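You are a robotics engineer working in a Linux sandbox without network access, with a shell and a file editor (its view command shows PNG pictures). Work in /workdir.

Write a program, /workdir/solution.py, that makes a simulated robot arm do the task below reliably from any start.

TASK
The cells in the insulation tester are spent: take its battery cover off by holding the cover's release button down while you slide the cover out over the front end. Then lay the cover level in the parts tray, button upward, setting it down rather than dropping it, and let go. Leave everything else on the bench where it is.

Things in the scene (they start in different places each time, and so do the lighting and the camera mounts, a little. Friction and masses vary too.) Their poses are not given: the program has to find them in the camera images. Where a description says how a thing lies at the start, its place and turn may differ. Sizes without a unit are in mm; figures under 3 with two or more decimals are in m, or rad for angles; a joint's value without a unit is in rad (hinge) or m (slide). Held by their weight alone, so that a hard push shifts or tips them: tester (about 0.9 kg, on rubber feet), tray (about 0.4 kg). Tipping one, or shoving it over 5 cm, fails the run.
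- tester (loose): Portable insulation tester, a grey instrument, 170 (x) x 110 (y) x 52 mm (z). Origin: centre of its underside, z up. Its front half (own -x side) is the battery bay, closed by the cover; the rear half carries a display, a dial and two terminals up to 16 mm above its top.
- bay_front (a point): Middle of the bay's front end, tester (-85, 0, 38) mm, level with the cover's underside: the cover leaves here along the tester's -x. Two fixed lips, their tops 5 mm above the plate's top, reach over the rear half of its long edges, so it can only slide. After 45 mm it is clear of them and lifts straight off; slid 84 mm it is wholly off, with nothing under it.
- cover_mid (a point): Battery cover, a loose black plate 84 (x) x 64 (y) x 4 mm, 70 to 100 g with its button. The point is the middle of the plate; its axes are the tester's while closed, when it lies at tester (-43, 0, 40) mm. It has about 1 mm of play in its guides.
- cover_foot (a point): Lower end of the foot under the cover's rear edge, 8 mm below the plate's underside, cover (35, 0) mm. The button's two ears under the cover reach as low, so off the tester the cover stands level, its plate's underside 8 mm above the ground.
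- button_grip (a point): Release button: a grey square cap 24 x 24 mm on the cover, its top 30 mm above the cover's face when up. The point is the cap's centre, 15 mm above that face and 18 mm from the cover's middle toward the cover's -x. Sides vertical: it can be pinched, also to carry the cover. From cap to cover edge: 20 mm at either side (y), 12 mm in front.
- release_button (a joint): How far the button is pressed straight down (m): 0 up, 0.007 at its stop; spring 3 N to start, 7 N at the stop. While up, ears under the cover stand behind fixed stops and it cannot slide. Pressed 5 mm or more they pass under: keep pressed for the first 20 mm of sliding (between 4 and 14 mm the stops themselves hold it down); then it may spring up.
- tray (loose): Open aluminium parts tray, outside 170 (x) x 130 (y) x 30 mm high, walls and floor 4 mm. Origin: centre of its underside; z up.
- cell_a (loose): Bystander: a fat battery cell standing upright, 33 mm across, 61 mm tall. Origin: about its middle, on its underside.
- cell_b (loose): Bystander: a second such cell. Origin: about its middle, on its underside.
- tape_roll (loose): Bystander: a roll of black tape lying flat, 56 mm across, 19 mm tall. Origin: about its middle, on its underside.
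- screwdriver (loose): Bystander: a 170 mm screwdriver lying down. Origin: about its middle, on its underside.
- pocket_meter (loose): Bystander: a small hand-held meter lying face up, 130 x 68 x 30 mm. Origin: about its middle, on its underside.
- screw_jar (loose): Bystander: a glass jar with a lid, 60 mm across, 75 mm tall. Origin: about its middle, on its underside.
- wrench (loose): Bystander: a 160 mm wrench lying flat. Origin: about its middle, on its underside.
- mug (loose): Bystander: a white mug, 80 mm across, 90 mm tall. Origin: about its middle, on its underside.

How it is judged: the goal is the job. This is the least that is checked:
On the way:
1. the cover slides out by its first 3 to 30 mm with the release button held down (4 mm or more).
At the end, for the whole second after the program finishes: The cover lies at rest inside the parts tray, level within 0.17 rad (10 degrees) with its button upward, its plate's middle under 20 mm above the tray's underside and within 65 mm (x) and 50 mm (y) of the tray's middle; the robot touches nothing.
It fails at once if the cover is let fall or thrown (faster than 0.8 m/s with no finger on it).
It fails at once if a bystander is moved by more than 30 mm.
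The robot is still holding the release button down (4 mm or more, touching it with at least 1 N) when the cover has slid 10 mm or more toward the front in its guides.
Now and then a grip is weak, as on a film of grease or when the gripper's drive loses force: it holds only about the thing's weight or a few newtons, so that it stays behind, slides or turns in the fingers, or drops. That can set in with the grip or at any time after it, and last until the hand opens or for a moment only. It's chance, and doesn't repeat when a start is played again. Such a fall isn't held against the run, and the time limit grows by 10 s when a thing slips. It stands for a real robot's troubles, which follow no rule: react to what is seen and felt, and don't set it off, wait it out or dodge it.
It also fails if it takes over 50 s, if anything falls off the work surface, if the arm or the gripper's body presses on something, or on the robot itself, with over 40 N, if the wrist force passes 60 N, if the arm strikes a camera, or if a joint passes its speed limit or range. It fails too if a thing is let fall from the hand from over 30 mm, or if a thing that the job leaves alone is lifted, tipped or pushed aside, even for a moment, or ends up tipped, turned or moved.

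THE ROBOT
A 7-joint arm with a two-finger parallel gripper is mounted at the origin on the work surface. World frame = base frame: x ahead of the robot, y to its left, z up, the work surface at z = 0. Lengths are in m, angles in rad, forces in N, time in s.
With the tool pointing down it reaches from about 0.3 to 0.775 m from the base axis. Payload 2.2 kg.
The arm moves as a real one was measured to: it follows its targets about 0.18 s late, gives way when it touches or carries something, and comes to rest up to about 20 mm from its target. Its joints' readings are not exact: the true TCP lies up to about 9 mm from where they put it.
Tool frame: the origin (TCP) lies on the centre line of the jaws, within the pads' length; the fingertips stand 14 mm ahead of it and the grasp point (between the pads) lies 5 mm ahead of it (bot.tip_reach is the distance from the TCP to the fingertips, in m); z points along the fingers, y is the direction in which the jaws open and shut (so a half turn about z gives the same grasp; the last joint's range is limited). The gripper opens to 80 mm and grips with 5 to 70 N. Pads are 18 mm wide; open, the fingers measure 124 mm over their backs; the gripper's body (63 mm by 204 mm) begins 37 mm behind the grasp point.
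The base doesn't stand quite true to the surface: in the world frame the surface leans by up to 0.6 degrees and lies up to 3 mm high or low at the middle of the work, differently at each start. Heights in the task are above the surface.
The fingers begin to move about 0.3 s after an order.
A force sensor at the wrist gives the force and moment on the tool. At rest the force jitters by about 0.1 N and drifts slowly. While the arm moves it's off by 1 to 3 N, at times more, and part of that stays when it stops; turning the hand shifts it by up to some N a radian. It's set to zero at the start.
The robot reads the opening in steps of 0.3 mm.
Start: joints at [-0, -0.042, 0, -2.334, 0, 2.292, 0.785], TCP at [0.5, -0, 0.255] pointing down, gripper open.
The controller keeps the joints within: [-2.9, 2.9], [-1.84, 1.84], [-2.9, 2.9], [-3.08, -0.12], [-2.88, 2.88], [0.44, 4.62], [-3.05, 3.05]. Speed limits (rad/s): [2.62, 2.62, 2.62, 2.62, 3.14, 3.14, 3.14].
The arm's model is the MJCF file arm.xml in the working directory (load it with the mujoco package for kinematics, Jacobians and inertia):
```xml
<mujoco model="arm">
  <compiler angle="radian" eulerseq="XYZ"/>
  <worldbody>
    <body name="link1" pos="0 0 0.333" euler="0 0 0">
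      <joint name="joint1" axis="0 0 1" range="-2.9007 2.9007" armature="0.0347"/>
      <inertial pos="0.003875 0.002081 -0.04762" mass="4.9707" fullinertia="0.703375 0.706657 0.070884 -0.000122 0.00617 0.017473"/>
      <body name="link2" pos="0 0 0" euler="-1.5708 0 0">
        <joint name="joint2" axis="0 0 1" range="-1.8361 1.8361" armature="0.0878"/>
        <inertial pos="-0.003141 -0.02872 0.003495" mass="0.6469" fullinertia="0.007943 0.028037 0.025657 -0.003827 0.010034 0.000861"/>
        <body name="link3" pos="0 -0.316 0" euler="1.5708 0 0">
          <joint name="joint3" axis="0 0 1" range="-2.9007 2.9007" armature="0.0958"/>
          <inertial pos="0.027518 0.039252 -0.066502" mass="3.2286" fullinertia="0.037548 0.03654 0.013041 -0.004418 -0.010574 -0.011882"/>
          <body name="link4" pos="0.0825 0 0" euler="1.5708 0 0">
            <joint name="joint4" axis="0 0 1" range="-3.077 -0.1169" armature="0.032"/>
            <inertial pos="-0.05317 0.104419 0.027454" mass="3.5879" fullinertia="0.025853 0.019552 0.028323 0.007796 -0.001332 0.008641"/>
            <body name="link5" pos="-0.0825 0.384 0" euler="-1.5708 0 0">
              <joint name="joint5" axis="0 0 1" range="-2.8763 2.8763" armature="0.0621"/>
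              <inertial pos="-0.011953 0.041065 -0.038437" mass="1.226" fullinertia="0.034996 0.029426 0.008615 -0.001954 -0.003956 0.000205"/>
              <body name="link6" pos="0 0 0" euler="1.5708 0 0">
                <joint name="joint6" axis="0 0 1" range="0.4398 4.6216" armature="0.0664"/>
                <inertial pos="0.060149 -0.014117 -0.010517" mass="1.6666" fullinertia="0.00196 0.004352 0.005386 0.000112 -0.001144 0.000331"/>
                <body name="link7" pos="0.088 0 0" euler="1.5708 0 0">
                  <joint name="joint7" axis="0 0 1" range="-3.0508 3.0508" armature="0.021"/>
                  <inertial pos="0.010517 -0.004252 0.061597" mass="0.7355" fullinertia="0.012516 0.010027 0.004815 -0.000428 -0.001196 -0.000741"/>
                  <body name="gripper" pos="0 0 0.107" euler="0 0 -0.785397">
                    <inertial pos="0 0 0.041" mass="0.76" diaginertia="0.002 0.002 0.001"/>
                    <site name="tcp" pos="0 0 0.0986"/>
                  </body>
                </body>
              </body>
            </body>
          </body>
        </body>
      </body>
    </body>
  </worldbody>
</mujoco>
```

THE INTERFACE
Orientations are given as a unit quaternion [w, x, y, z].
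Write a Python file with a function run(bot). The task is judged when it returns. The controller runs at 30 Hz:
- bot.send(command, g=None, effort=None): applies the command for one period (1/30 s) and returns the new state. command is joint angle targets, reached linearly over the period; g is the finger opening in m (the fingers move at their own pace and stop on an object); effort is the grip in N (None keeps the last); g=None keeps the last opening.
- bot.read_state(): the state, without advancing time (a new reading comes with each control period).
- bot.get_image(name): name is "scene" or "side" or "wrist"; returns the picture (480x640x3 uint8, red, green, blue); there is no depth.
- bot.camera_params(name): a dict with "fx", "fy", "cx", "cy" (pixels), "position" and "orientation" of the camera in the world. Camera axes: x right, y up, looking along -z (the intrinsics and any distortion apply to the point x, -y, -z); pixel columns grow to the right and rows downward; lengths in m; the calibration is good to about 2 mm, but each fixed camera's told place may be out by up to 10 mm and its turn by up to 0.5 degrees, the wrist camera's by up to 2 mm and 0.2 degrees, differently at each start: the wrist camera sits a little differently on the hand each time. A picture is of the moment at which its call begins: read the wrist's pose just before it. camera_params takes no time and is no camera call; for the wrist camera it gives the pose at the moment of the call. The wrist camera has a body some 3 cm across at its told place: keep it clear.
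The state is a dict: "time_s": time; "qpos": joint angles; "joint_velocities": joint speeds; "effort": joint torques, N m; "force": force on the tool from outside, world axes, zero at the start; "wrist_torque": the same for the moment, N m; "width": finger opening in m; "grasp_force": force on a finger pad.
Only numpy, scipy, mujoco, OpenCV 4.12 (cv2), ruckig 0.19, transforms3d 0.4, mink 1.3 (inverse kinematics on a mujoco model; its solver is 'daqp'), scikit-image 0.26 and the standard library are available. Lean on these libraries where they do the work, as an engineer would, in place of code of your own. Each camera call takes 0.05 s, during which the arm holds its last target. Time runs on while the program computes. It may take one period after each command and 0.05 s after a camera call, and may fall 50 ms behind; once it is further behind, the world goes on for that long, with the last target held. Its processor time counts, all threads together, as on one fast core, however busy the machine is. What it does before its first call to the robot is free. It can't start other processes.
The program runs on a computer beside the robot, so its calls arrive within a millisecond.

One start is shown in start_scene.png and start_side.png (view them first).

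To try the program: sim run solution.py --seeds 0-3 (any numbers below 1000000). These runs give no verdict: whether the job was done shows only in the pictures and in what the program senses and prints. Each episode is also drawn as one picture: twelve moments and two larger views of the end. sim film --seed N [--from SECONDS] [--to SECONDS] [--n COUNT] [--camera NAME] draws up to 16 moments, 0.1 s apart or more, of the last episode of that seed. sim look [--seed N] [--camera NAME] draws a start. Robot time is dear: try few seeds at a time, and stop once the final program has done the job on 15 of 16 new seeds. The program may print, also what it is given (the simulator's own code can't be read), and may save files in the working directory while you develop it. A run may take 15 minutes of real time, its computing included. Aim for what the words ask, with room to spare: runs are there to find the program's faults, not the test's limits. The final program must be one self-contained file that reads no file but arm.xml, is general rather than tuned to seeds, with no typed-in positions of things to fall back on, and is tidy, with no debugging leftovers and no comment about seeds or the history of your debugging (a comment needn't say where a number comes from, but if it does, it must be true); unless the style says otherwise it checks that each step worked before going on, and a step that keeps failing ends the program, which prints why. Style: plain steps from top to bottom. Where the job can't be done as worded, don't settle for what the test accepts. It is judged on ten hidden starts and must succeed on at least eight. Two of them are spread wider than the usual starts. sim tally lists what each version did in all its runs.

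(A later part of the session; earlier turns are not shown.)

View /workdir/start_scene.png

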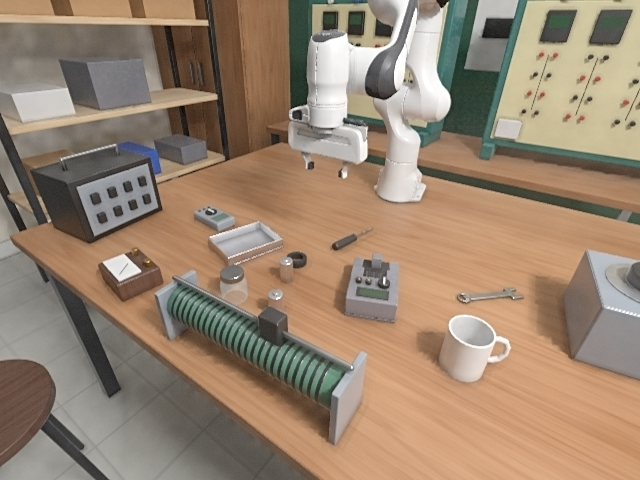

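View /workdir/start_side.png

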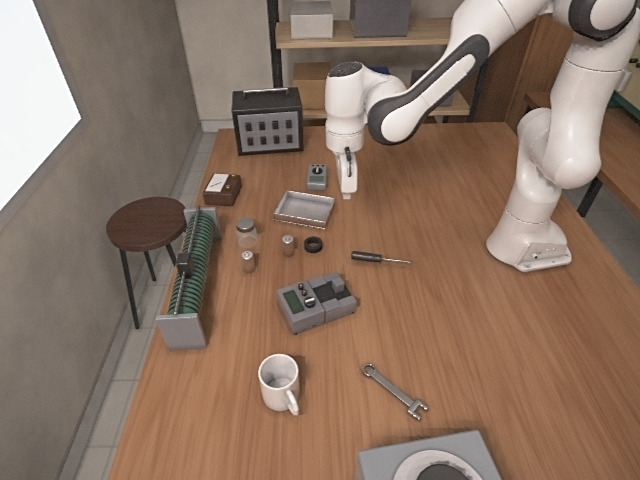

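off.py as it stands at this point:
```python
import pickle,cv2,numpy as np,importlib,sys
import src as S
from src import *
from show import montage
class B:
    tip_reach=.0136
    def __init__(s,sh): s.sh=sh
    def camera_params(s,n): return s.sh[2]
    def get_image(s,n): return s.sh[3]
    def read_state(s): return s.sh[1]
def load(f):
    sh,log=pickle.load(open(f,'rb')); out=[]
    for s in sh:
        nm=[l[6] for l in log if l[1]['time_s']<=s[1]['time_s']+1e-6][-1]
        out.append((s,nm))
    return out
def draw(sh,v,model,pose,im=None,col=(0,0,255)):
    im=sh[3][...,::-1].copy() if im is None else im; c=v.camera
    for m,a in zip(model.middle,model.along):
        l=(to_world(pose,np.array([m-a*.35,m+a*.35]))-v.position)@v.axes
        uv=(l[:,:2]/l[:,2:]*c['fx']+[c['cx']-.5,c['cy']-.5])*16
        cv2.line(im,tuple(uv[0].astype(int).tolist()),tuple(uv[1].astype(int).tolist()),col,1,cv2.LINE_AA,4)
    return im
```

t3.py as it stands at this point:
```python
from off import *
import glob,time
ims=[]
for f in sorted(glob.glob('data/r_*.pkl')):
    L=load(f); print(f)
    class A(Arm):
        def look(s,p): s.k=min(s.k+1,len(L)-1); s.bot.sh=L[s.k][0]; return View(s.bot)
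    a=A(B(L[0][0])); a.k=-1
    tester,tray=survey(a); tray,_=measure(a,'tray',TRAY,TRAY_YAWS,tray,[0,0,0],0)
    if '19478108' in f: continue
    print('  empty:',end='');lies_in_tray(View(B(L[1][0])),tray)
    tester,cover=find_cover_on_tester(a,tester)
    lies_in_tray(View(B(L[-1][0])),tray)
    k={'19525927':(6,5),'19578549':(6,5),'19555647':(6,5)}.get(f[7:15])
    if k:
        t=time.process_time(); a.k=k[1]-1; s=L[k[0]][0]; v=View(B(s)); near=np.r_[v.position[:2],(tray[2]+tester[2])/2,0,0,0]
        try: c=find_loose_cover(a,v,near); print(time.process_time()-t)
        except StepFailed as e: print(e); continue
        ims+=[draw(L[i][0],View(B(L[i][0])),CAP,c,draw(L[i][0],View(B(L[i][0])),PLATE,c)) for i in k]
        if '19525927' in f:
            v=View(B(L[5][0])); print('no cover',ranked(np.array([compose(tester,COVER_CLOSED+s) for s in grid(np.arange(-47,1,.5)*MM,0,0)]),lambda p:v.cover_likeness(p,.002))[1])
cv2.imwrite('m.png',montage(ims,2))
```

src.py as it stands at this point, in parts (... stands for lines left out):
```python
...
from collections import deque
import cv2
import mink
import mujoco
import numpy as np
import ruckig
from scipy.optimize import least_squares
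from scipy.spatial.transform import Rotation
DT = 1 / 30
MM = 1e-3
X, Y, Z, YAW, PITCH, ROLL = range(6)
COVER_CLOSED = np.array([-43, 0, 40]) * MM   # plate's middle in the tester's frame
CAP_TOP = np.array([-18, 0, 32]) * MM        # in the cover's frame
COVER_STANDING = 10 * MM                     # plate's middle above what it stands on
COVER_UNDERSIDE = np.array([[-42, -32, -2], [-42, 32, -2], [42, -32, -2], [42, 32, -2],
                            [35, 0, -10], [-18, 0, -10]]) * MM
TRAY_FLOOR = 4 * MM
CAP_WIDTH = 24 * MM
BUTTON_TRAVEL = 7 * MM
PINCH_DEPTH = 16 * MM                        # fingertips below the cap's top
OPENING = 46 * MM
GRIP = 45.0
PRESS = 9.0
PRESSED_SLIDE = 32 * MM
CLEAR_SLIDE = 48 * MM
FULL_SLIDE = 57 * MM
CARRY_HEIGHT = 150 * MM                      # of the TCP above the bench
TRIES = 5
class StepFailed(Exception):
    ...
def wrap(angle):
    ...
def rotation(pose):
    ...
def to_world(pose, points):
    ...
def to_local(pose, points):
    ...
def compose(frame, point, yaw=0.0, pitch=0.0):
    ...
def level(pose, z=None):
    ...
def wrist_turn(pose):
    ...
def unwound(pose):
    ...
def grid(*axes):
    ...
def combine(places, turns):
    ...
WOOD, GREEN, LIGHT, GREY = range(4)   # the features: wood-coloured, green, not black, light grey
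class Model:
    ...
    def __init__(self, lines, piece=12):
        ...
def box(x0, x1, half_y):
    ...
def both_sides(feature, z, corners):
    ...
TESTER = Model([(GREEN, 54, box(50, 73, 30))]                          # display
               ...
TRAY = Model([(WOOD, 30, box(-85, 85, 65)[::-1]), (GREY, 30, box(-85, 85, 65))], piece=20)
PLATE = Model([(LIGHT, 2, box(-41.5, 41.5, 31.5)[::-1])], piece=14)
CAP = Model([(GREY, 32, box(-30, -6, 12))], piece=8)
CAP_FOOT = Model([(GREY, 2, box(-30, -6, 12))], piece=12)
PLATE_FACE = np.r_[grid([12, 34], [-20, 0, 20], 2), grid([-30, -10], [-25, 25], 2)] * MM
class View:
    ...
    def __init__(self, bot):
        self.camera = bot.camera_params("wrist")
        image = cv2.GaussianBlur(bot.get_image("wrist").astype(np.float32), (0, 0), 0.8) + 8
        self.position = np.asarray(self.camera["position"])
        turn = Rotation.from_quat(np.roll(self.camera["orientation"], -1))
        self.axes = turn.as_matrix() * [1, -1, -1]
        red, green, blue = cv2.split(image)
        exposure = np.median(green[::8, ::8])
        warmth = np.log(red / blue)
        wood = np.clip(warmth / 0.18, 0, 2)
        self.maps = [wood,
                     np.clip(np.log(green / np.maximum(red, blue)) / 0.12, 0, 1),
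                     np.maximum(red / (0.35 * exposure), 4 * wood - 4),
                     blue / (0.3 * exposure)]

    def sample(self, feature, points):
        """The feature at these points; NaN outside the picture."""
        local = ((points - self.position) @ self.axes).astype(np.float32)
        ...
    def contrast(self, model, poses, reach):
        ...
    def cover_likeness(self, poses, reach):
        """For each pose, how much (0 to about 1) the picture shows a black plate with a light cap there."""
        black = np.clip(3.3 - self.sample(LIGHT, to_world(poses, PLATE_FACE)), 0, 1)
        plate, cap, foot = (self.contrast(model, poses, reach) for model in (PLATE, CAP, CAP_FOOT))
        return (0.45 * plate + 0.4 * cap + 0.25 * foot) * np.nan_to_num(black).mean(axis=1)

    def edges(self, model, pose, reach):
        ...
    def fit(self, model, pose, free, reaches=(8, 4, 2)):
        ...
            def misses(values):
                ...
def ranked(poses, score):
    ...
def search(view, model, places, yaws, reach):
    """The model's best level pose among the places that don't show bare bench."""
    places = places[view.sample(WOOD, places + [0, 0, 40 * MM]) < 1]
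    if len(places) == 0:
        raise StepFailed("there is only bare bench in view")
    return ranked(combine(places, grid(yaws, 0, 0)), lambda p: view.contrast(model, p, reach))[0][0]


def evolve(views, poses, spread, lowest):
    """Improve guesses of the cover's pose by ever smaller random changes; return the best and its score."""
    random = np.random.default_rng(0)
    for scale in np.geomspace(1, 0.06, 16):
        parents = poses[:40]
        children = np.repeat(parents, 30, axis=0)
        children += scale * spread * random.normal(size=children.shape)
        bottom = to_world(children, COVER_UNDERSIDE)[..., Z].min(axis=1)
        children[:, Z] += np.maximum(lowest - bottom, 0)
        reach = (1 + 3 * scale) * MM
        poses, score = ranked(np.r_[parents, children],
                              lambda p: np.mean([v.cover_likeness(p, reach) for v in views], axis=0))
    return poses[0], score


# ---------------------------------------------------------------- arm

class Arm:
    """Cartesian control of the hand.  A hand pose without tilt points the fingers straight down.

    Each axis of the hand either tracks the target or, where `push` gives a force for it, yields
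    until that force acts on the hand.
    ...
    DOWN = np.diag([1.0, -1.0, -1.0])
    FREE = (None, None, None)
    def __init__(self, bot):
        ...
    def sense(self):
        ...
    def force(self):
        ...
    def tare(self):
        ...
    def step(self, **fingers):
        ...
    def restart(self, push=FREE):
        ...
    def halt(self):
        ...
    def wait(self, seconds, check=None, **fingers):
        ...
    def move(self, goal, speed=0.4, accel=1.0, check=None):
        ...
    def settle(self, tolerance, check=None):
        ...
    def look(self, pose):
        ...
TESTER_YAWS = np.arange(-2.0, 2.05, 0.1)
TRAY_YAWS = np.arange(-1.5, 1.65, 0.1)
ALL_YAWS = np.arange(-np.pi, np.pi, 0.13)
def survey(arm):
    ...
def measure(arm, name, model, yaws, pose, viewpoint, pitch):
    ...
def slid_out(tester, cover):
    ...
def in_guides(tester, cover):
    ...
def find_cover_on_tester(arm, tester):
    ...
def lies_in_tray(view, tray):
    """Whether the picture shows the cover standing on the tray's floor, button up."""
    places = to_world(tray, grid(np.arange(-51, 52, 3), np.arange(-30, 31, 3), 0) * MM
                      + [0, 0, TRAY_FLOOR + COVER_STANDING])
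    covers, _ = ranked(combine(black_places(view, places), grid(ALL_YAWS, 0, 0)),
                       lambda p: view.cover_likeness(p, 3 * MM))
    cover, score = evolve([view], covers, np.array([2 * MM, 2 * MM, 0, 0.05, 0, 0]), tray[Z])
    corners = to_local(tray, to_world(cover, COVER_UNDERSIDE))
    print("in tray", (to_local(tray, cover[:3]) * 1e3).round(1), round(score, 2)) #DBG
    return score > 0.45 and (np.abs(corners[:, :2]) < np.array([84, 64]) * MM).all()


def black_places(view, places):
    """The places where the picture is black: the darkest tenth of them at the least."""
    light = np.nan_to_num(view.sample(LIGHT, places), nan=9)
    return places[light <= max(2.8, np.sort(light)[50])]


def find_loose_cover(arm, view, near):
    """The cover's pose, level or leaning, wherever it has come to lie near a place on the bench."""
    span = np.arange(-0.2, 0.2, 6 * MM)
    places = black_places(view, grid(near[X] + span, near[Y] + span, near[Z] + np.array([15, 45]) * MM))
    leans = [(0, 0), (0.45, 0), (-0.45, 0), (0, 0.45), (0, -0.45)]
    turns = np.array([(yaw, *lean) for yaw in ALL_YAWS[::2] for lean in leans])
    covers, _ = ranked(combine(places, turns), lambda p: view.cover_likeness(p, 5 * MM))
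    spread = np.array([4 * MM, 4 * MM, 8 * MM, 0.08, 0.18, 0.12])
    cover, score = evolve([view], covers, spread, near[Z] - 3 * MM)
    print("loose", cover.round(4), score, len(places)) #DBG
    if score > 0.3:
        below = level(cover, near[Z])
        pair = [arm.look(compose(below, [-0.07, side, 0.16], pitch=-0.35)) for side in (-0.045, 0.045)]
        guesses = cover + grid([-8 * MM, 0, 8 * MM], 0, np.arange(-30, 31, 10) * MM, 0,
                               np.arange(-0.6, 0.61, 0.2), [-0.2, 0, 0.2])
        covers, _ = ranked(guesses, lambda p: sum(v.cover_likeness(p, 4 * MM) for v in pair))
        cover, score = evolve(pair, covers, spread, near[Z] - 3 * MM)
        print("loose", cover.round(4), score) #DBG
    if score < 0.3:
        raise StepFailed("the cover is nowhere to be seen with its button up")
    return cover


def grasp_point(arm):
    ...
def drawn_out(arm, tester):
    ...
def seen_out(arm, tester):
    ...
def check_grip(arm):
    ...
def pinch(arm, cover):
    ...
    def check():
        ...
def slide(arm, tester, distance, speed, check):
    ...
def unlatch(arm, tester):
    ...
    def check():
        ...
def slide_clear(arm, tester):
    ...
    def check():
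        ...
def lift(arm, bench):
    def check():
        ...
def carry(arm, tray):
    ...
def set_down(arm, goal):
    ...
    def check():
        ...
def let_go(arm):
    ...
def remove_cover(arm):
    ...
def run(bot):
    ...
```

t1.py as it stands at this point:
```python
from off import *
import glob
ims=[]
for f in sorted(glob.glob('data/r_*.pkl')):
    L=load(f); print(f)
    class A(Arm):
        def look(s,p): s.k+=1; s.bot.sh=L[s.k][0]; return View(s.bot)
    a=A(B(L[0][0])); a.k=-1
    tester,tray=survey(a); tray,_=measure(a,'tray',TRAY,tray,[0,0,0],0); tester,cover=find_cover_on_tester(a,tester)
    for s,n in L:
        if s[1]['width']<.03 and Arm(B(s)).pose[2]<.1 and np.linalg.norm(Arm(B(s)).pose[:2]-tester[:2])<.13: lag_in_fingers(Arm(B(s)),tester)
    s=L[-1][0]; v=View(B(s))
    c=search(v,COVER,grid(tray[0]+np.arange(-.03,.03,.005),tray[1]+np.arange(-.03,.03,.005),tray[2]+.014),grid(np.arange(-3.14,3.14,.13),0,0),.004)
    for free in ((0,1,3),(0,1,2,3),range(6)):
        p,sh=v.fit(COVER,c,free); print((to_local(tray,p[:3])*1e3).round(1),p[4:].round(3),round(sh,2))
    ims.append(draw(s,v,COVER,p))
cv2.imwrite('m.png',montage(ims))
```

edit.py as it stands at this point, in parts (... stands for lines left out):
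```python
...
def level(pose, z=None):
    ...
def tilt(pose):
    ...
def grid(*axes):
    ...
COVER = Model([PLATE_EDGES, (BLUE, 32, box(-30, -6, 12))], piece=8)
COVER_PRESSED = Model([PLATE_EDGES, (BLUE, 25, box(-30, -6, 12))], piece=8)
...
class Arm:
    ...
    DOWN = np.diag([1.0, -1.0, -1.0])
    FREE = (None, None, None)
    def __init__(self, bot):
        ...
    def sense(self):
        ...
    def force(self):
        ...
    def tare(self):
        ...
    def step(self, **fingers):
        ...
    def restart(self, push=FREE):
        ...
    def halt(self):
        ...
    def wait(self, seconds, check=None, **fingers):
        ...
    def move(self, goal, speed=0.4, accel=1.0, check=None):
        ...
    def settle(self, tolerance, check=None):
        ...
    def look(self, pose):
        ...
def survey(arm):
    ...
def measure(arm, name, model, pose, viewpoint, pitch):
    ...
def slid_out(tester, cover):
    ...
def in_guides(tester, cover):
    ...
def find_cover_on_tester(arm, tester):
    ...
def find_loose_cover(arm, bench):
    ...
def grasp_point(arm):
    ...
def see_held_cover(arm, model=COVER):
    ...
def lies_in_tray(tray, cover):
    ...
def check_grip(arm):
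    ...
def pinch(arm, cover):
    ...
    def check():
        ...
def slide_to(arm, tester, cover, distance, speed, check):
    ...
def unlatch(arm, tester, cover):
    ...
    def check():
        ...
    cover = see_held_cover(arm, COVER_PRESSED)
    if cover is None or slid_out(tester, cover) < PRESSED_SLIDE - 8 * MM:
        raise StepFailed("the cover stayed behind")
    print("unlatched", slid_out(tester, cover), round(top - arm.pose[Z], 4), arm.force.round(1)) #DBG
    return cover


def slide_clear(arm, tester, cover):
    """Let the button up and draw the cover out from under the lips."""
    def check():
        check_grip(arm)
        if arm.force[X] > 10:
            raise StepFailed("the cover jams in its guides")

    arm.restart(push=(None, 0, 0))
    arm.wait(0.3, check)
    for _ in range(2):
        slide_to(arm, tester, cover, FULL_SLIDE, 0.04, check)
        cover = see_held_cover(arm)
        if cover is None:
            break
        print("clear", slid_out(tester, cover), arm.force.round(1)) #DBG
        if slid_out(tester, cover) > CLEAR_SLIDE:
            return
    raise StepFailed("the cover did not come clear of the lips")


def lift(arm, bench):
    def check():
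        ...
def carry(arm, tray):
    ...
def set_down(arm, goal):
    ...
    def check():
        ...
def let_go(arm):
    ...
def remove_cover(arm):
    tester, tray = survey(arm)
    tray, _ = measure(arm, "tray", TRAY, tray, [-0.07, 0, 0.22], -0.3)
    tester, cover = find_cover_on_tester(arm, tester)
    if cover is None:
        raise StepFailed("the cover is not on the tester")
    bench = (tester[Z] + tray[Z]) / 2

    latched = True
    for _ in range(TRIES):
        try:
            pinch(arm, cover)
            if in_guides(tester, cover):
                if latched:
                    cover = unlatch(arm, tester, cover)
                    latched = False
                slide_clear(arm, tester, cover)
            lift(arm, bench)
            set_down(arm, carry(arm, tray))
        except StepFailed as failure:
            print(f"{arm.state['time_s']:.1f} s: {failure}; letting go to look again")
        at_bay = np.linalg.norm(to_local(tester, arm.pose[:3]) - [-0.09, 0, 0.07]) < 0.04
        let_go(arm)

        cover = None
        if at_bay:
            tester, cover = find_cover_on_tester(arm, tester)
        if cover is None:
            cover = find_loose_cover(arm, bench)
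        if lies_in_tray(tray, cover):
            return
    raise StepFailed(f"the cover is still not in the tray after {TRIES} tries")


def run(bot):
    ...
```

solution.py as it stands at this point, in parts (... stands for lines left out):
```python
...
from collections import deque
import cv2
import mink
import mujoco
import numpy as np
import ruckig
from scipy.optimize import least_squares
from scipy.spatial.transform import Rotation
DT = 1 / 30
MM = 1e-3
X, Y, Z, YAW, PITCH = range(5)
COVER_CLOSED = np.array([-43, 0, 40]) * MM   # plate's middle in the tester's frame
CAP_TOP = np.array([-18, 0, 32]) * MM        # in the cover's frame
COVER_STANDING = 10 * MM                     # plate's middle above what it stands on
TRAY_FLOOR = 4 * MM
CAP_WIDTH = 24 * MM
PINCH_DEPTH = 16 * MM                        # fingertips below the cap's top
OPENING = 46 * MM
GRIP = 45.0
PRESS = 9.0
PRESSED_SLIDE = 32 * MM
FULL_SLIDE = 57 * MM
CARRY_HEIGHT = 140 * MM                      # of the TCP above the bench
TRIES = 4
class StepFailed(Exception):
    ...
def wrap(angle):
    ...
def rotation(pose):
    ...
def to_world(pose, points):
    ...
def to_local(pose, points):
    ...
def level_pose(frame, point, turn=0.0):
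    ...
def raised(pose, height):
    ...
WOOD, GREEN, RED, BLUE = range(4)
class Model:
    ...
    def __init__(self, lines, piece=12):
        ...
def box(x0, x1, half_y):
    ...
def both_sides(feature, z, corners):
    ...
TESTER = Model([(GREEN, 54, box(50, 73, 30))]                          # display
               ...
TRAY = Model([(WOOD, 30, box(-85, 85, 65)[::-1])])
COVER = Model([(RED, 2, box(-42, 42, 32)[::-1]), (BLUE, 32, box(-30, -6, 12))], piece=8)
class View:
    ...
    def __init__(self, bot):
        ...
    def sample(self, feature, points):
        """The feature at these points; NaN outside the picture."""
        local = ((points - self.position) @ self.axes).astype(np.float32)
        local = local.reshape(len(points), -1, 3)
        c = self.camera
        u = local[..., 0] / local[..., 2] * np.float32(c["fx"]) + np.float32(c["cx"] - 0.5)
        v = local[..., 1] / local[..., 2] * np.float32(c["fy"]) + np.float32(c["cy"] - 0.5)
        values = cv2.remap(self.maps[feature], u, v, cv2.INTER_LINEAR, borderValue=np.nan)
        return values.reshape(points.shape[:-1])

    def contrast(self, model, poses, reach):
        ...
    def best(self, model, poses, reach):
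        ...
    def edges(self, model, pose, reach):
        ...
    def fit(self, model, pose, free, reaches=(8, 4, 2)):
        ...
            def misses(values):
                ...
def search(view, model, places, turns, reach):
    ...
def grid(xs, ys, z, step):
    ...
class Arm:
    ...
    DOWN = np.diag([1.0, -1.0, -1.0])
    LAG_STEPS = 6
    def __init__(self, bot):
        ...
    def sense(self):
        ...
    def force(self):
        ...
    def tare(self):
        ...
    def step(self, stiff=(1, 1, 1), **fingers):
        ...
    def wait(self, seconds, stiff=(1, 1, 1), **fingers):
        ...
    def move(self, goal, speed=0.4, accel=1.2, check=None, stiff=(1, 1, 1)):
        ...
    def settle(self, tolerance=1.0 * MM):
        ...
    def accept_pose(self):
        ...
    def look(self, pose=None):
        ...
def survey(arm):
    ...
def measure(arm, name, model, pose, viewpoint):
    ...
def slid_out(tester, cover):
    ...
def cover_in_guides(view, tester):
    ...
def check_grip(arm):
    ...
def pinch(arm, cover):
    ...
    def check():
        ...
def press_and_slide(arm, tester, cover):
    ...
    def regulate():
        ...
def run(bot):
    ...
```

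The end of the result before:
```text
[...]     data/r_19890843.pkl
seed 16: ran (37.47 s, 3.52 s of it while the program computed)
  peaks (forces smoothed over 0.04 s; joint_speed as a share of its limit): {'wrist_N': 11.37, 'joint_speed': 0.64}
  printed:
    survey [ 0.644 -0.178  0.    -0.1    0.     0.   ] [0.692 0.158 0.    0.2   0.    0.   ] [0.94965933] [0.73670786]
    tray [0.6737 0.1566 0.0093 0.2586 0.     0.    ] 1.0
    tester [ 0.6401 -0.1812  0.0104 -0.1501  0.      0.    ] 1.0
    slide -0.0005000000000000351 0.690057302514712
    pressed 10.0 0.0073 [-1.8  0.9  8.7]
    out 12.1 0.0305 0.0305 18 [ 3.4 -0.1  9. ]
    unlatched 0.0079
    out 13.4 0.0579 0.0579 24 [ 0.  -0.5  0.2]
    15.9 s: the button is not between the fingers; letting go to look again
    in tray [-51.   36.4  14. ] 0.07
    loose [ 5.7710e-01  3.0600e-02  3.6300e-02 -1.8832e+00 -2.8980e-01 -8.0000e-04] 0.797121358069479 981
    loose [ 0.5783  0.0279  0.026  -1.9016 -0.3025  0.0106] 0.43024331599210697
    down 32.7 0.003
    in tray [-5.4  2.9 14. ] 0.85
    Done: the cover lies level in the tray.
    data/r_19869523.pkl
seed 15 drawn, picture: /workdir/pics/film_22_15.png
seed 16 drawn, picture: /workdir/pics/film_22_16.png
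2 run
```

```bash
cd /workdir; python - <<'E'
from off import *
ims=[]
for f,ks,p in (('19828116',(5,6,7),[ 0.4272,-0.091,0.0242,-0.1369,-0.4211,0.0305]),('19828941',(5,6,7),[ 0.4937,-0.1099,0.0224,-0.1588,-0.4175,-0.0063]),('19890843',(5,6,7),[ 0.6323,0.1582,0.056,-0.2414,0.2831,0.2826]),('19869523',(5,6,7),[0.5783,0.0279,0.026,-1.9016,-0.3025,0.0106])):
    L=load(f'data/r_{f}.pkl'); c=np.array(p)
    ims+=[draw(L[i][0],View(B(L[i][0])),CAP,c,draw(L[i][0],View(B(L[i][0])),PLATE,c)) for i in ks]
cv2.imwrite('m.png',montage(ims))
E
sim film --seed 15 --from 15.5 --to 18.5 --n 12 --camera side
```

View /workdir/m.png

```text
picture: /workdir/pics/part_0_15.png
```

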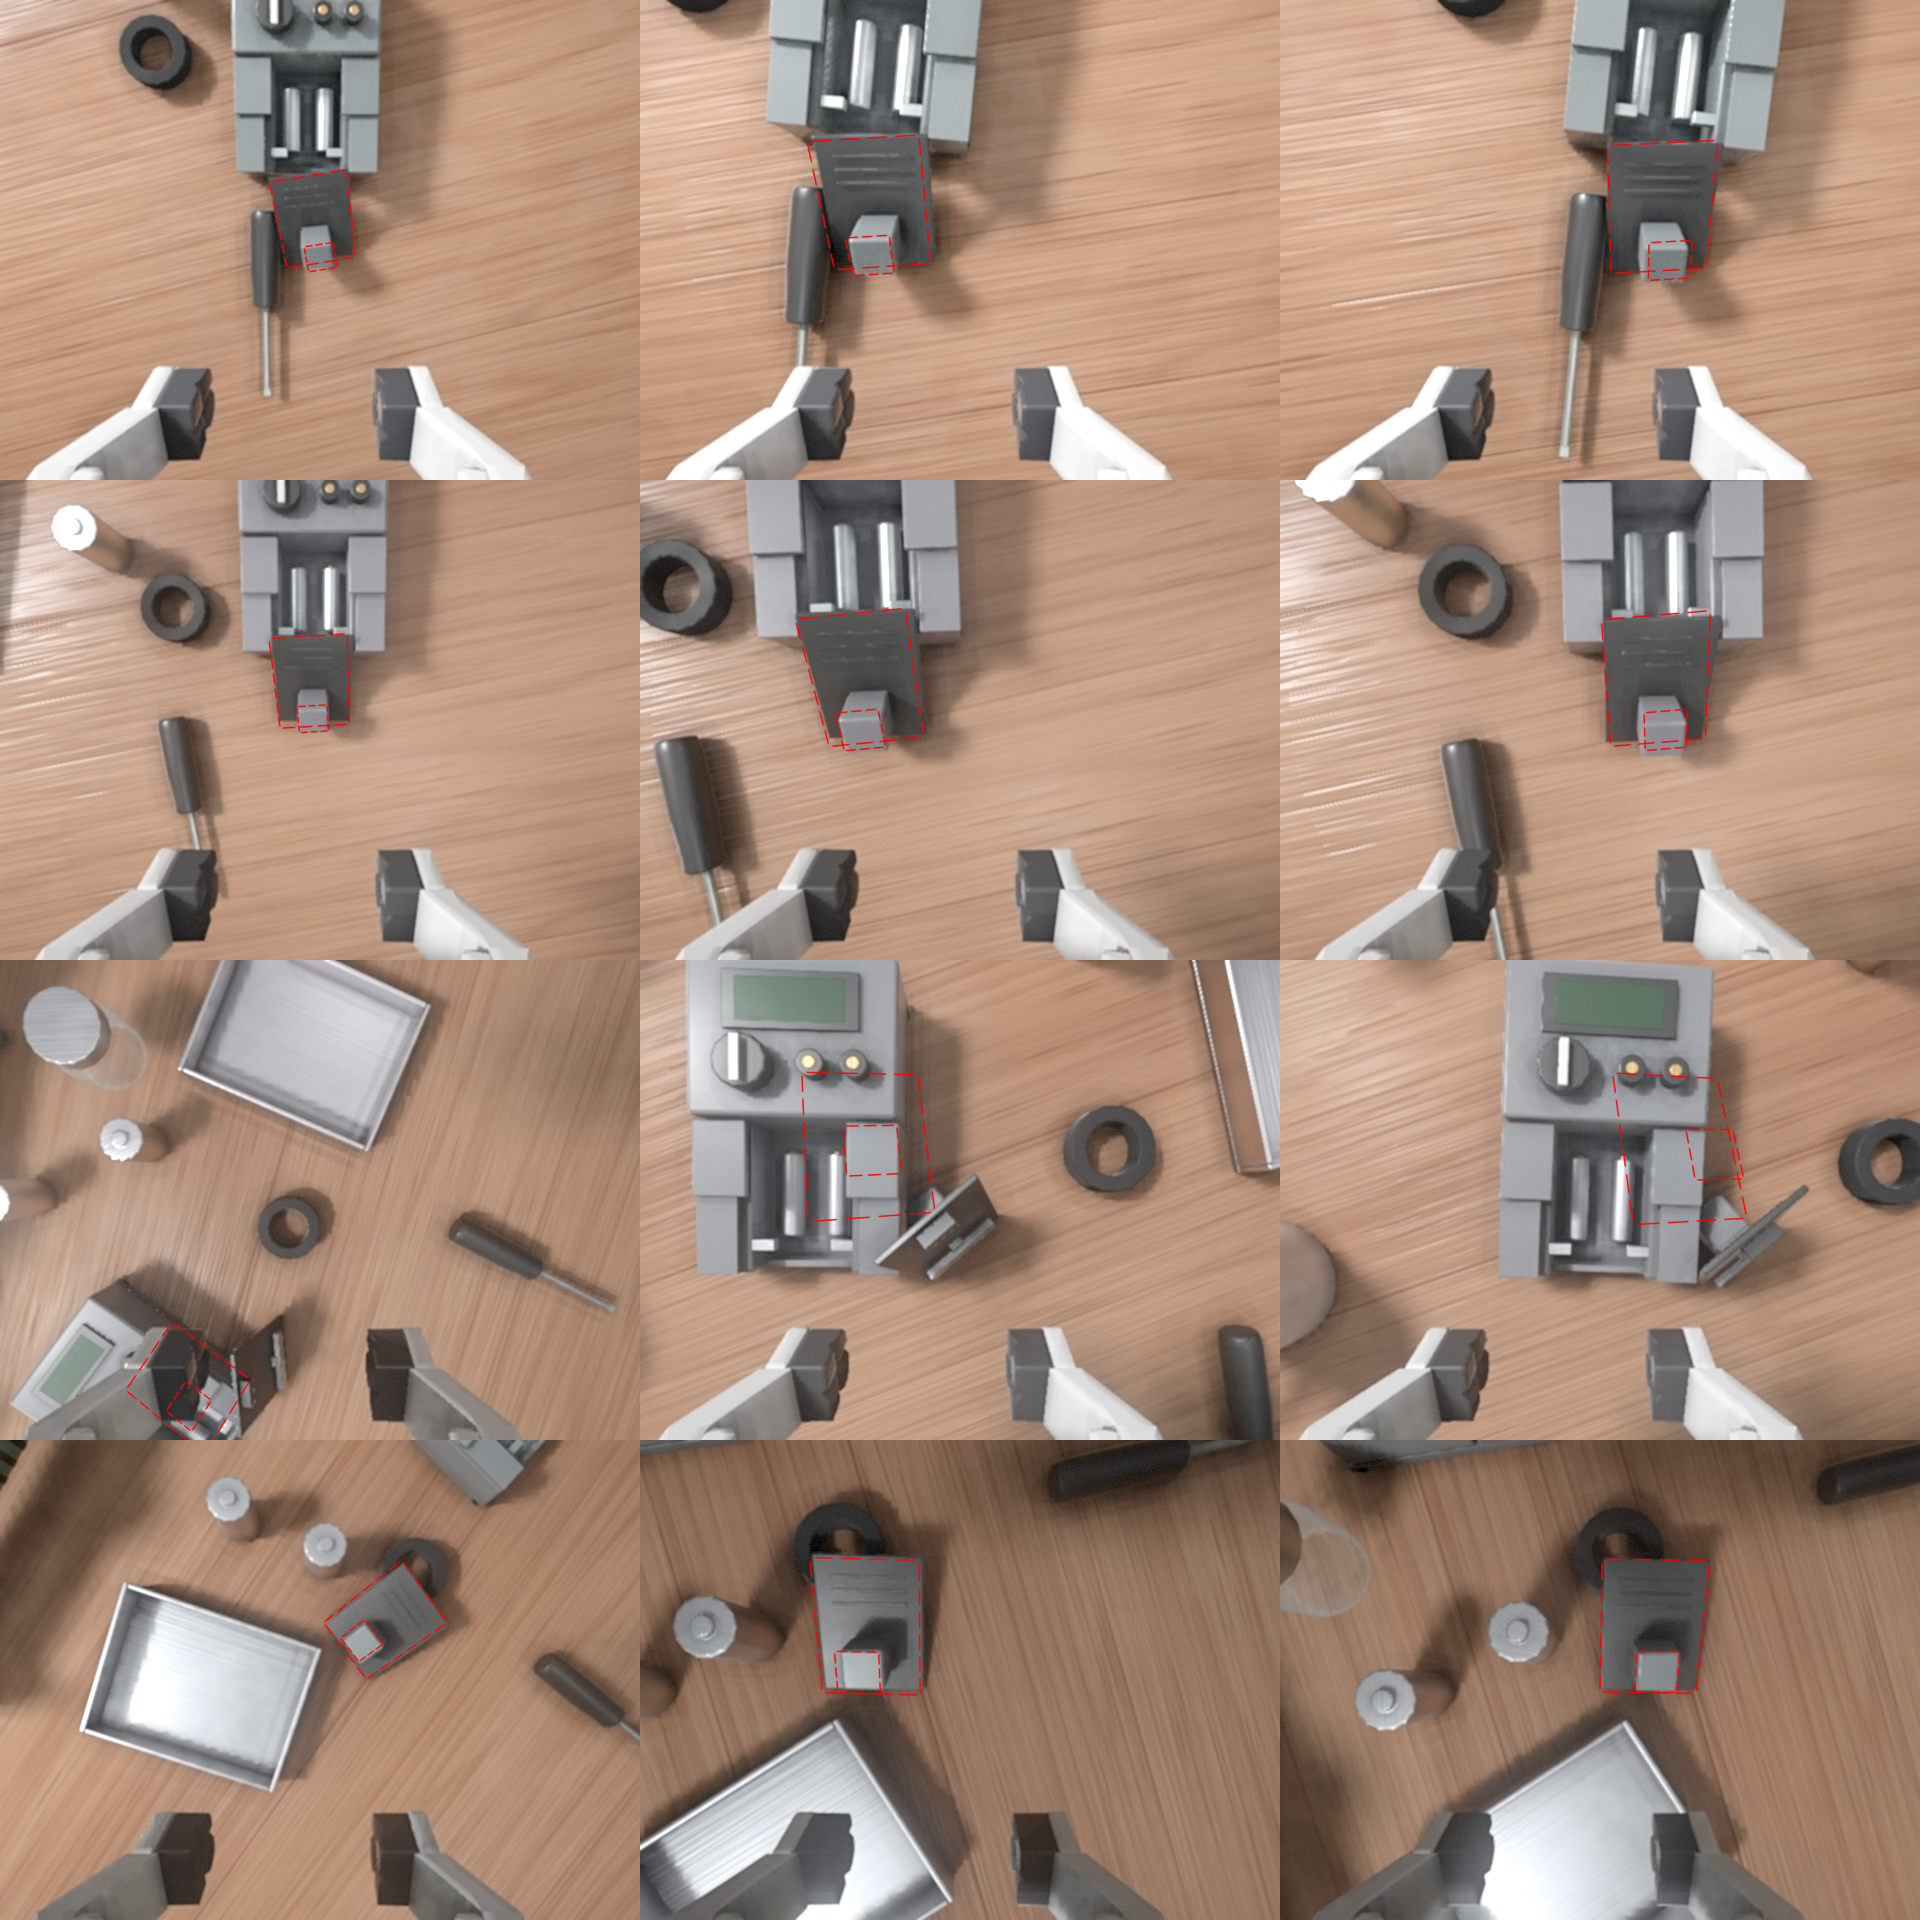

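```bash
cd /workdir; python - <<'E'
exec(open('ed.py').read())
rep('''                     blue / (0.3 * exposure)]
''','''                     blue / (0.3 * exposure)]
        beside_gap = np.abs(np.arange(image.shape[1]) - 295) > 3300 * bot.read_state()["width"] / 2
        for values in self.maps:
            values[365:, beside_gap] = np.nan        # the fingers
''')
rep("NaN outside the picture.","NaN outside the picture and behind the fingers.")
rep('''        cover, score = evolve(pair, covers, spread, near[Z] - 3 * MM)
''','''        cover, _ = evolve(pair, covers, spread, near[Z] - 3 * MM)
        score = min(evolve([v], cover[None], np.array([2, 2, 0, 0, 0, 0]) * MM, -1)[1] for v in pair)
''')
rep("    if score < 0.3:","    if score < 0.45:")
save()
E
cat > t4.py <<'E'
from off import *
import glob
for f,ks in (('19828116',(5,)),('19828941',(5,)),('19890843',(5,8)),('19869523',(5,))):
  for k in ks:
    L=load(f'data/r_{f}.pkl'); print(f)
    class A(Arm):
        def look(s,p): s.k=min(s.k+1,len(L)-1); s.bot.sh=L[s.k][0]; return View(s.bot)
    a=A(B(L[0][0])); a.k=k; v=View(B(L[k][0]))
    try: find_loose_cover(a,v,np.r_[v.position[:2],.007,0,0,0])
    except StepFailed as e: print(e)
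for f in sorted(glob.glob('data/r_*.pkl')):
    log=pickle.load(open(f,'rb'))[1]
    g=np.array([l[1]['grasp_force'] for l in log if {'unlatch','slide_clear','lift','carry','set_down'}&set(l[6]) and .022<l[1]['width']<.0245])
    if len(g): print(f,np.percentile(g,[0,2,50,100]).round(1))
E
python t4.py
```

```text
19828116
loose [ 0.4306 -0.0904  0.0557 -0.1702 -0.0257  0.0295] 0.633466149965922 999
loose [ 0.427  -0.0909  0.0233 -0.1352 -0.412   0.0221] 0.3290221530199051
the cover is nowhere to be seen with its button up
19828941
loose [ 0.4949 -0.1121  0.046  -0.2486 -0.5441  0.0315] 0.6482580097516377 952
loose [ 4.938e-01 -1.100e-01  2.270e-02 -1.602e-01 -4.123e-01  3.000e-04] 0.4589442441860835
19890843
loose [0.5903 0.1374 0.0458 1.7781 0.7084 0.0614] 0.27619526986537163 600
the cover is nowhere to be seen with its button up
19890843
loose [ 0.626   0.1763  0.0914  1.1638 -0.0541  0.5084] 0.6097848397967015 861
loose [0.628  0.1701 0.0777 1.1904 0.0172 0.63  ] 0.44413536526820857
the cover is nowhere to be seen with its button up
19869523
loose [ 5.7720e-01  3.0600e-02  3.6800e-02 -1.8822e+00 -2.9720e-01  5.0000e-04] 0.7967495876198201 765
loose [ 0.5768  0.0361  0.0144 -1.8723 -0.0229 -0.0938] 0.289163789411451
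the cover is nowhere to be seen with its button up
data/r_19203771.pkl [45. 45. 45. 45.]
data/r_19204003.pkl [44.9 44.9 44.9 45. ]
data/r_19207978.pkl [45. 45. 45. 45.]
data/r_19210026.pkl [45. 45. 45. 45.]
data/r_19381781.pkl [44.9 44.9 44.9 45. ]
data/r_19381839.pkl [45. 45. 45. 45.]
data/r_19383501.pkl [45. 45. 45. 45.]
data/r_19396651.pkl [45. 45. 45. 45.]
data/r_19401708.pkl [45. 45. 45. 45.]
data/r_19402596.pkl [44.9 44.9 44.9 44.9]
data/r_19525927.pkl [ 0. 45. 45. 45.]
data/r_19555647.pkl [ 0.  44.9 45.  45. ]
data/r_19578549.pkl [ 0.   6.  45.  45.1]
data/r_19828116.pkl [ 0.  44.5 44.5 45. ]
data/r_19828941.pkl [ 0.  44.1 44.1 45. ]
data/r_19869523.pkl [ 0.  44.8 45.  45. ]
data/r_19890843.pkl [ 0.  44.9 44.9 45. ]
```

```bash
cd /workdir; python - <<'E'
from off import *
np.set_printoptions(precision=4,suppress=True,linewidth=200)
L=load('data/r_19890843.pkl'); t=np.array([0.6584,0.1875,0.0064,-0.3939,0,0])
for k in (2,6,7,9,10):
    s=L[k][0]; v=View(B(s)); p,sh=v.fit(TESTER,t,(0,1,2,3),(8,6,4,2)); print(k,(to_local(t,p[:3])*1e3).round(1),(p[3]-t[3]).round(4),round(sh,2),to_local(t,v.position),s[1]['joint_velocities'])
E
```

```text
2 [-0.  0.  0.] 0.0 0.97 [ 0.0362 -0.0052  0.271 ] [ 0.0262  0.0003 -0.0001  0.0096  0.0094 -0.0301  0.0396]
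6 [-1.9  0.7  4.3] -0.0144 0.73 [-0.0394 -0.0863  0.263 ] [ 0.0005  0.004   0.0003 -0.008  -0.0003  0.0345 -0.037 ]
7 [-2.9  2.5 -1.2] -0.0052 0.87 [-0.0403  0.0031  0.2604] [ 0.0001  0.0006 -0.0007  0.0358  0.0305 -0.0384 -0.    ]
9 [ 3.5 -3.8 -1.5] -0.0168 0.94 [ 0.0272 -0.046   0.2607] [ 0.0005  0.0324  0.0009  0.0379  0.0121 -0.0204 -0.0156]
10 [ 3.4 -6.5 -1.1] -0.0191 0.96 [-0.0589 -0.0442  0.2593] [ 0.0058 -0.0008 -0.0004 -0.0263 -0.0003  0.0398 -0.0025]
```

```bash
cd /workdir; python - <<'E'
exec(open('ed.py').read())
rep('''        black = np.clip(3.3 - self.sample(LIGHT, to_world(poses, PLATE_FACE)), 0, 1)
''','''        face = self.sample(LIGHT, to_world(poses, PLATE_FACE))
        top = self.sample(LIGHT, to_world(poses, CAP_TOP[None]))
        black = np.clip(np.minimum(3.3 - face, 4 * (1 - face / top)), 0, 1)
''')
rep("reach = (1 + 3 * scale) * MM","reach = (2.4 + 1.6 * scale) * MM")
rep('''        cover, _ = evolve(pair, covers, spread, near[Z] - 3 * MM)
        score = min(evolve([v], cover[None], np.array([2, 2, 0, 0, 0, 0]) * MM, -1)[1] for v in pair)
''','''        cover, score = evolve(pair, covers, spread, near[Z] - 3 * MM)
''')
save()
E
python t4.py | grep -v ^data; sed -i "s/for f in sorted(glob.glob('data\/r_\*.pkl')):/for f in sorted(glob.glob('data\/r_*.pkl')):/; s/^    k={.*/    k=None/; s/^cv2.imwrite.*//" t3.py; python t3.py | grep -e '^slide' -e 'in tray' | awk '{printf "%s %s | ", $1, substr($NF,1,4)} NR%3==0{print ""}'
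```

```text
19828116
loose [ 0.4365 -0.0912  0.0643 -0.2362 -0.2395  0.0813] 0.7858481059471767 999
loose [ 0.4275 -0.0912  0.0234 -0.1544 -0.4286 -0.0057] 0.5229376160676154
19828941
loose [ 0.4947 -0.1128  0.0403 -0.2421 -0.5089  0.02  ] 0.814208023150762 952
loose [ 0.4928 -0.112   0.0263 -0.262  -0.5093  0.0029] 0.6393452614545823
19890843
loose [0.5903 0.1366 0.0488 1.8248 0.7137 0.0933] 0.35442414795277627 600
loose [0.5854 0.1419 0.0486 1.6967 1.1599 0.1419] 0.24760393918873402
the cover is nowhere to be seen with its button up
19890843
loose [ 0.628   0.1771  0.0904  1.2043 -0.1573  0.386 ] 0.6889685375676868 861
loose [ 0.6274  0.1714  0.0812  1.2374 -0.0498  0.6082] 0.5611842241029563
19869523
loose [ 0.5771  0.0319  0.0373 -1.8653 -0.293  -0.0232] 0.9075718777796314 765
loose [ 0.5769  0.0359  0.015  -1.8666 -0.0486 -0.074 ] 0.5119305726480168
empty:in 0.11 | slide 0.63 | in 0.81 | 
empty:in 0.16 | slide 0.69 | in 0.75 | 
empty:in 0.18 | slide 0.55 | in 0.99 | 
empty:in 0.22 | slide 0.64 | in 0.94 | 
empty:in 0.24 | slide 0.73 | in 0.88 | 
empty:in 0.08 | slide 0.68 | in 0.98 | 
empty:in 0.17 | slide 0.62 | in 0.97 | 
empty:in 0.13 | slide 0.63 | in 0.93 | 
empty:in 0.25 | slide 0.62 | in 1.07 | 
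empty:in 0.12 | slide 0.71 | in 0.91 | 
empty:in 0.22 | slide 0.67 | in 1.0 | 
empty:in 0.13 | slide 0.58 | in 1.02 | 
empty:in 0.12 | slide 0.69 | in 0.0 | 
empty:in 0.14 | slide 0.62 | in 0.14 | 
empty:in 0.09 | slide 0.69 | in 1.0 | 
empty:in 0.12 | slide 0.68 | in 0.93 | 
empty:in 0.03 | slide 0.66 | in 0.94 | 
empty:in 0.06 | slide 0.69 | in 0.96 | 
empty:in 0.15 | slide 0.61 | in 0.0 |
```

```bash
cd /workdir; python - <<'E'
exec(open('ed.py').read())
cut("        pair = [arm.look","        print(\"loose\", cover.round(4), score) #DBG",'''        views = [view] + [arm.look(compose(below, [-0.07, side, 0.16], pitch=-0.35)) for side in (-0.05, 0.05)]
        guesses = cover + grid([-8 * MM, 0, 8 * MM], 0, np.arange(-30, 31, 10) * MM, 0,
                               np.arange(-0.6, 0.61, 0.2), [-0.2, 0, 0.2])
        covers, _ = ranked(guesses, lambda p: sum(v.cover_likeness(p, 4 * MM) for v in views))
        cover, score = evolve(views, covers, spread, lowest)
''')
rep("    cover, score = evolve([view], covers, spread, near[Z] - 3 * MM)","    lowest = near[Z] - 5 * MM\n    cover, score = evolve([view], covers, spread, lowest)")
save()
E
python t4.py | grep -v ^data;  python - <<'E'
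from off import *
L=load('data/r_19890843.pkl'); c=np.array([ 0.6274,0.1714,0.0812,1.2374,-0.0498,0.6082])
cv2.imwrite('m.png',montage([draw(L[i][0],View(B(L[i][0])),CAP,c,draw(L[i][0],View(B(L[i][0])),PLATE,c)) for i in (8,9,10)]))
E
```

View /workdir/m.png

```text
19828116
loose [ 0.4365 -0.0912  0.0632 -0.2373 -0.2334  0.0724] 0.7833705759048462 999
loose [ 0.4279 -0.0906  0.0211 -0.1576 -0.4174 -0.008 ] 0.5509040945315354
19828941
loose [ 0.4948 -0.1125  0.0394 -0.2506 -0.4994  0.0374] 0.8142787746588389 952
loose [ 0.4935 -0.1122  0.0266 -0.2634 -0.5141  0.0174] 0.6690586726201907
19890843
loose [0.5903 0.1377 0.0471 1.8425 0.6786 0.0521] 0.3530761226178624 600
loose [ 0.5869  0.1401  0.0545  1.6795  1.1942 -0.0052] 0.19292887352998997
the cover is nowhere to be seen with its button up
19890843
loose [ 0.6278  0.1776  0.0893  1.1979 -0.1615  0.4089] 0.6894389388206421 861
loose [ 0.6277  0.1719  0.0803  1.2383 -0.0385  0.6067] 0.43829614692848057
the cover is nowhere to be seen with its button up
19869523
loose [ 0.5772  0.0319  0.0376 -1.8661 -0.2944 -0.0198] 0.906834457364781 765
loose [ 0.5767  0.0286  0.0255 -1.8754 -0.3139 -0.0022] 0.5789459888576823
```

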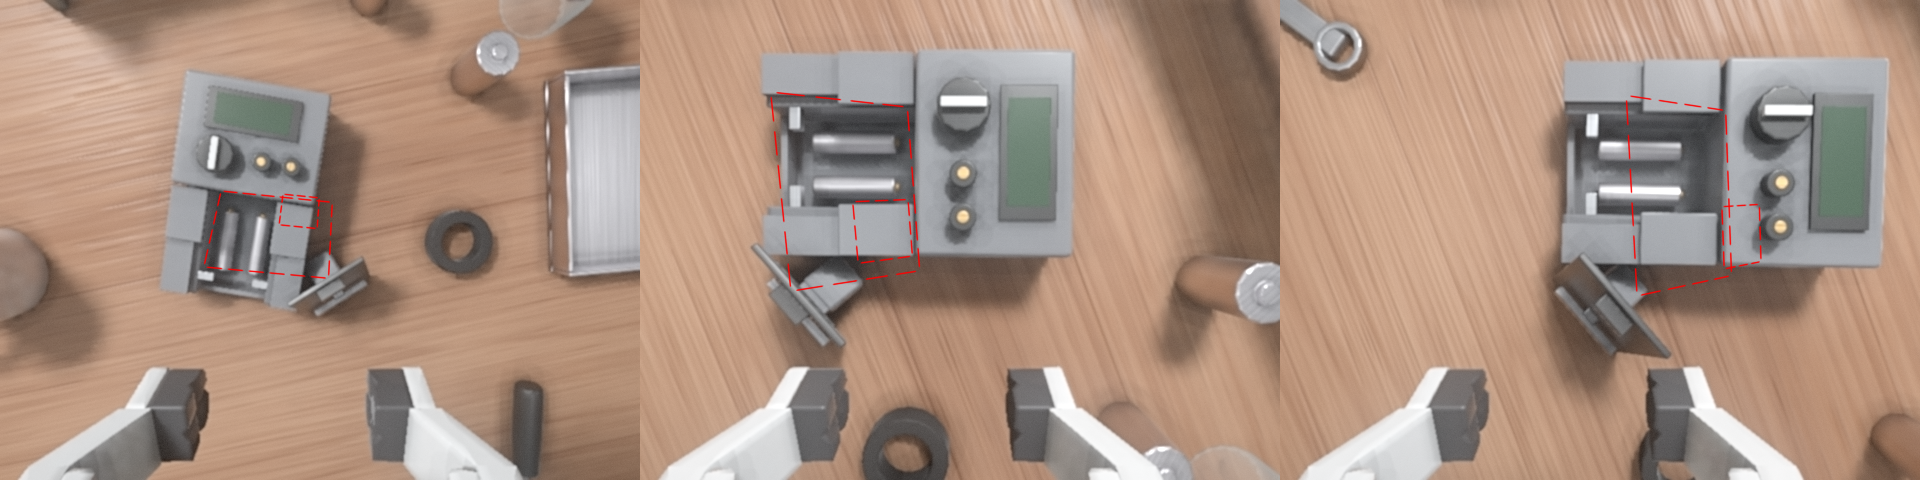

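```bash
cd /workdir; python - <<'E'
exec(open('ed.py').read())
cut("def evolve(","# ---------------------------------------------------------------- arm",'''def resting(covers, ground):
    """The cover poses, moved up or down where needed to rest on the ground or on something low."""
    gap = to_world(covers, COVER_UNDERSIDE)[..., Z].min(axis=1) - ground
    return covers + np.outer(np.clip(gap, -5 * MM, 22 * MM) - gap, np.eye(6)[Z])


def match_cover(views, guesses, spread, ground):
    """Improve the best guesses of the cover's pose by ever smaller random changes; return pose and score."""
    def likeness(reach):
        return lambda poses: np.mean([view.cover_likeness(poses, reach) for view in views], axis=0)

    random = np.random.default_rng(0)
    covers, score = ranked(resting(guesses, ground), likeness(4.5 * MM))
    for scale in np.geomspace(1, 0.06, 16):
        parents = covers[:40]
        children = parents.repeat(30, axis=0) + scale * spread * random.normal(size=(30 * len(parents), 6))
        covers, score = ranked(np.r_[parents, resting(children, ground)], likeness((2.4 + 1.6 * scale) * MM))
    return covers[0], score


''')
cut("    covers, _ = ranked(combine(black_places","    corners = to_local",'''    guesses = combine(black_places(view, places), grid(ALL_YAWS, 0, 0))
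    cover, score = match_cover([view], guesses, np.array([2 * MM, 2 * MM, 0, 0.05, 0, 0]), tray[Z])
''')
cut("    covers, _ = ranked(combine(places, turns)","    spread =","")
cut("    lowest = near","    print(\"loose\"","    cover, score = match_cover([view], combine(places, turns), spread, near[Z])\n")
cut("        covers, _ = ranked(guesses","        print(\"loose\"","        cover, score = match_cover(views, guesses, spread, near[Z])\n")
rep("np.array([15, 45]) * MM))","np.array([15, 38]) * MM))")
rep('"""The places where the picture is black: the darkest tenth of them at the least."""','"""The places where the picture is black, or else the darkest fifty."""')
rep("    if score < 0.45:","    if score < 0.42:")
save()
E
python t4.py | grep -v ^data
cat > injC.py <<'E'

def _inject(s,a,names,g,effort):
    t=a.state['time_s']; m=s.mem
    if WHERE in names and 't0' not in m: m['t0']=t+DELAY
    if 't0' in m and m['t0']<=t and 'o' not in m: m['o']=1; return ORDER
    return g,effort
E
mk2(){ (cat src.py wrap.py injC.py; echo "WHERE='$1'; DELAY=$2; ORDER=$3") > $4; }
mk2 unlatch 0 "(0.026,None)" devC.py; mk2 unlatch 1.45 "(0.026,None)" devD.py; mk2 lift 0.3 "(None,0.8)" devE.py
sim run devC.py --seeds 17; sim run devD.py --seeds 18-19; sim run devE.py --seeds 20
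```

```text
19828116
loose [ 0.4337 -0.0907  0.0402 -0.2005 -0.1807  0.0483] 0.7409126790364584 1024
loose [ 0.4277 -0.091   0.0205 -0.1707 -0.4067 -0.0027] 0.551086473724321
19828941
loose [ 0.4949 -0.1125  0.0389 -0.2512 -0.5028  0.0369] 0.8140696879227957 974
loose [ 0.4936 -0.1122  0.0267 -0.2641 -0.5108  0.0209] 0.6689232666624917
19890843
loose [0.5905 0.1394 0.0442 1.8431 0.6806 0.0453] 0.34829354119098654 606
loose [ 0.587   0.1397  0.0548  1.6834  1.1966 -0.0036] 0.19141004268275108
the cover is nowhere to be seen with its button up
19890843
loose [ 0.6981  0.1617  0.061   1.3281 -0.779   0.0459] 0.5045306018469797 871
loose [ 0.6965  0.1543  0.0577  1.4372 -0.7507 -0.2234] 0.30253667011041535
the cover is nowhere to be seen with its button up
19869523
loose [ 0.5772  0.0319  0.0373 -1.8648 -0.2919 -0.0269] 0.9074540716352815 773
loose [ 0.5767  0.0288  0.0234 -1.9056 -0.2939  0.0282] 0.5806144148634909
seed 17: ran (31.72 s, 2.17 s of it while the program computed)
  peaks (forces smoothed over 0.04 s; joint_speed as a share of its limit): {'wrist_N': 11.83, 'joint_speed': 0.55}
  printed:
    survey [ 0.668  0.054  0.    -0.1    0.     0.   ] [ 0.5   -0.266  0.     0.1    0.     0.   ] [0.99841805] [0.96273255]
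    tray [ 0.5021 -0.2794  0.0058  0.0538  0.      0.    ] 0.96
    tester [ 0.6573  0.0543  0.0095 -0.1367  0.      0.    ] 1.0
    slide 3.469446951953614e-17 0.6690621762474378
    10.9 s: the fingers slid down the button; letting go to look again
    tester [ 0.6572  0.0539  0.0097 -0.1369  0.      0.    ] 1.0
    slide -0.0004999999999999519 0.665109457274278
    pressed 17.9 0.0073 [-1.7 -0.2  8.8]
    out 19.8 0.0306 0.0316 21 [2.3 0.2 8.7]
    unlatched 0.0079
    out 21.2 0.0583 0.0593 25 [ 0.1 -0.4 -0.1]
    down 27.1 0.0014
    in tray [-4.   4.3 14. ] 0.99
    Done: the cover lies level in the tray.
    data/r_20123242.pkl
seed 17 drawn, picture: /workdir/pics/film_23_17.png
1 run
seed 18: ran (33.14 s, 1.93 s of it while the program computed)
  peaks (forces smoothed over 0.04 s; joint_speed as a share of its limit): {'wrist_N': 11.82, 'joint_speed': 0.42}
  printed:
    survey [ 0.628 -0.234  0.    -0.4    0.     0.   ] [0.684 0.262 0.    0.1   0.    0.   ] [0.87688897] [0.67518382]
    tray [0.6718 0.2536 0.0104 0.0355 0.     0.    ] 1.0
    tester [ 0.6247 -0.2389  0.0093 -0.3637  0.      0.    ] 1.0
    slide -0.000500000000000049 0.7054383365313213
    pressed 11.2 0.0073 [-1.7  0.2  9. ]
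    12.1 s: the fingers slid down the button; letting go to look again
    tester [ 0.6249 -0.2394  0.0094 -0.3634  0.      0.    ] 1.0
    slide 5.551115123125783e-17 0.7094708614548048
    pressed 18.7 0.0034 [-1.6  0.2  8.9]
    out 20.5 0.0305 0.0335 23 [2.4 0.  8.7]
    unlatched 0.0043
    out 21.8 0.0576 0.0606 27 [ 0.3 -0.1 -0.2]
    down 28.5 0.005
    in tray [-11.2  -8.   14. ] 0.83
    Done: the cover lies level in the tray.
    data/r_20151415.pkl
seed 19: ran (32.42 s, 2.1 s of it while the program computed)
  peaks (forces smoothed over 0.04 s; joint_speed as a share of its limit): {'wrist_N': 11.76, 'joint_speed': 0.31}
  printed:
    survey [ 0.596 -0.186  0.    -0.4    0.     0.   ] [0.556 0.134 0.    0.    0.    0.   ] [0.95006786] [0.82927261]
    tray [0.5418 0.1312 0.0058 0.0059 0.     0.    ] 1.0
    tester [ 0.5957 -0.1875  0.0045 -0.3826  0.      0.    ] 1.0
    slide -0.0005000000000000351 0.5561018014699222
    pressed 10.6 0.0073 [-1.4  0.9  8.6]
    11.5 s: the fingers slid down the button; letting go to look again
    tester [ 0.5956 -0.1877  0.0044 -0.3838  0.      0.    ] 1.0
    slide -3.469446951953614e-17 0.5361469607551893
    pressed 18.2 0.0073 [-1.4  0.7  8.4]
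    out 20.0 0.0306 0.0326 20 [ 2.8 -0.1  8.9]
    unlatched 0.0079
    out 21.4 0.0579 0.0609 27 [ 0.3 -0.3 -0.2]
    down 27.7 0.0012
    in tray [-5.5 -6.3 14. ] 0.98
    Done: the cover lies level in the tray.
    data/r_20151396.pkl
seed 18 drawn, picture: /workdir/pics/film_25_18.png
seed 19 drawn, picture: /workdir/pics/film_25_19.png
2 run
seed 20: ran (24.52 s, 1.69 s of it while the program computed)
  peaks (forces smoothed over 0.04 s; joint_speed as a share of its limit): {'wrist_N': 11.97, 'joint_speed': 0.5}
  printed:
    survey [ 0.508 -0.298  0.     0.     0.     0.   ] [0.636 0.102 0.    0.4   0.    0.   ] [0.80625937] [0.76463832]
    tray [0.6291 0.0898 0.0073 0.3621 0.     0.    ] 1.0
    tester [ 0.5058 -0.3043  0.0087 -0.0099  0.      0.    ] 1.0
    slide -0.0004999999999999796 0.5438415803511938
    pressed 10.6 0.007 [-1.2  1.2  8.8]
    out 12.5 0.0305 0.0305 19 [2.7 0.  8.9]
    unlatched 0.0078
    out 13.8 0.0578 0.0578 24 [ 0.6 -1.3 -0.3]
    down 19.8 0.0015
    in tray [-6.3  4.7 14. ] 0.92
    Done: the cover lies level in the tray.
    data/r_20173857.pkl
seed 20 drawn, picture: /workdir/pics/film_26_20.png
1 run
```

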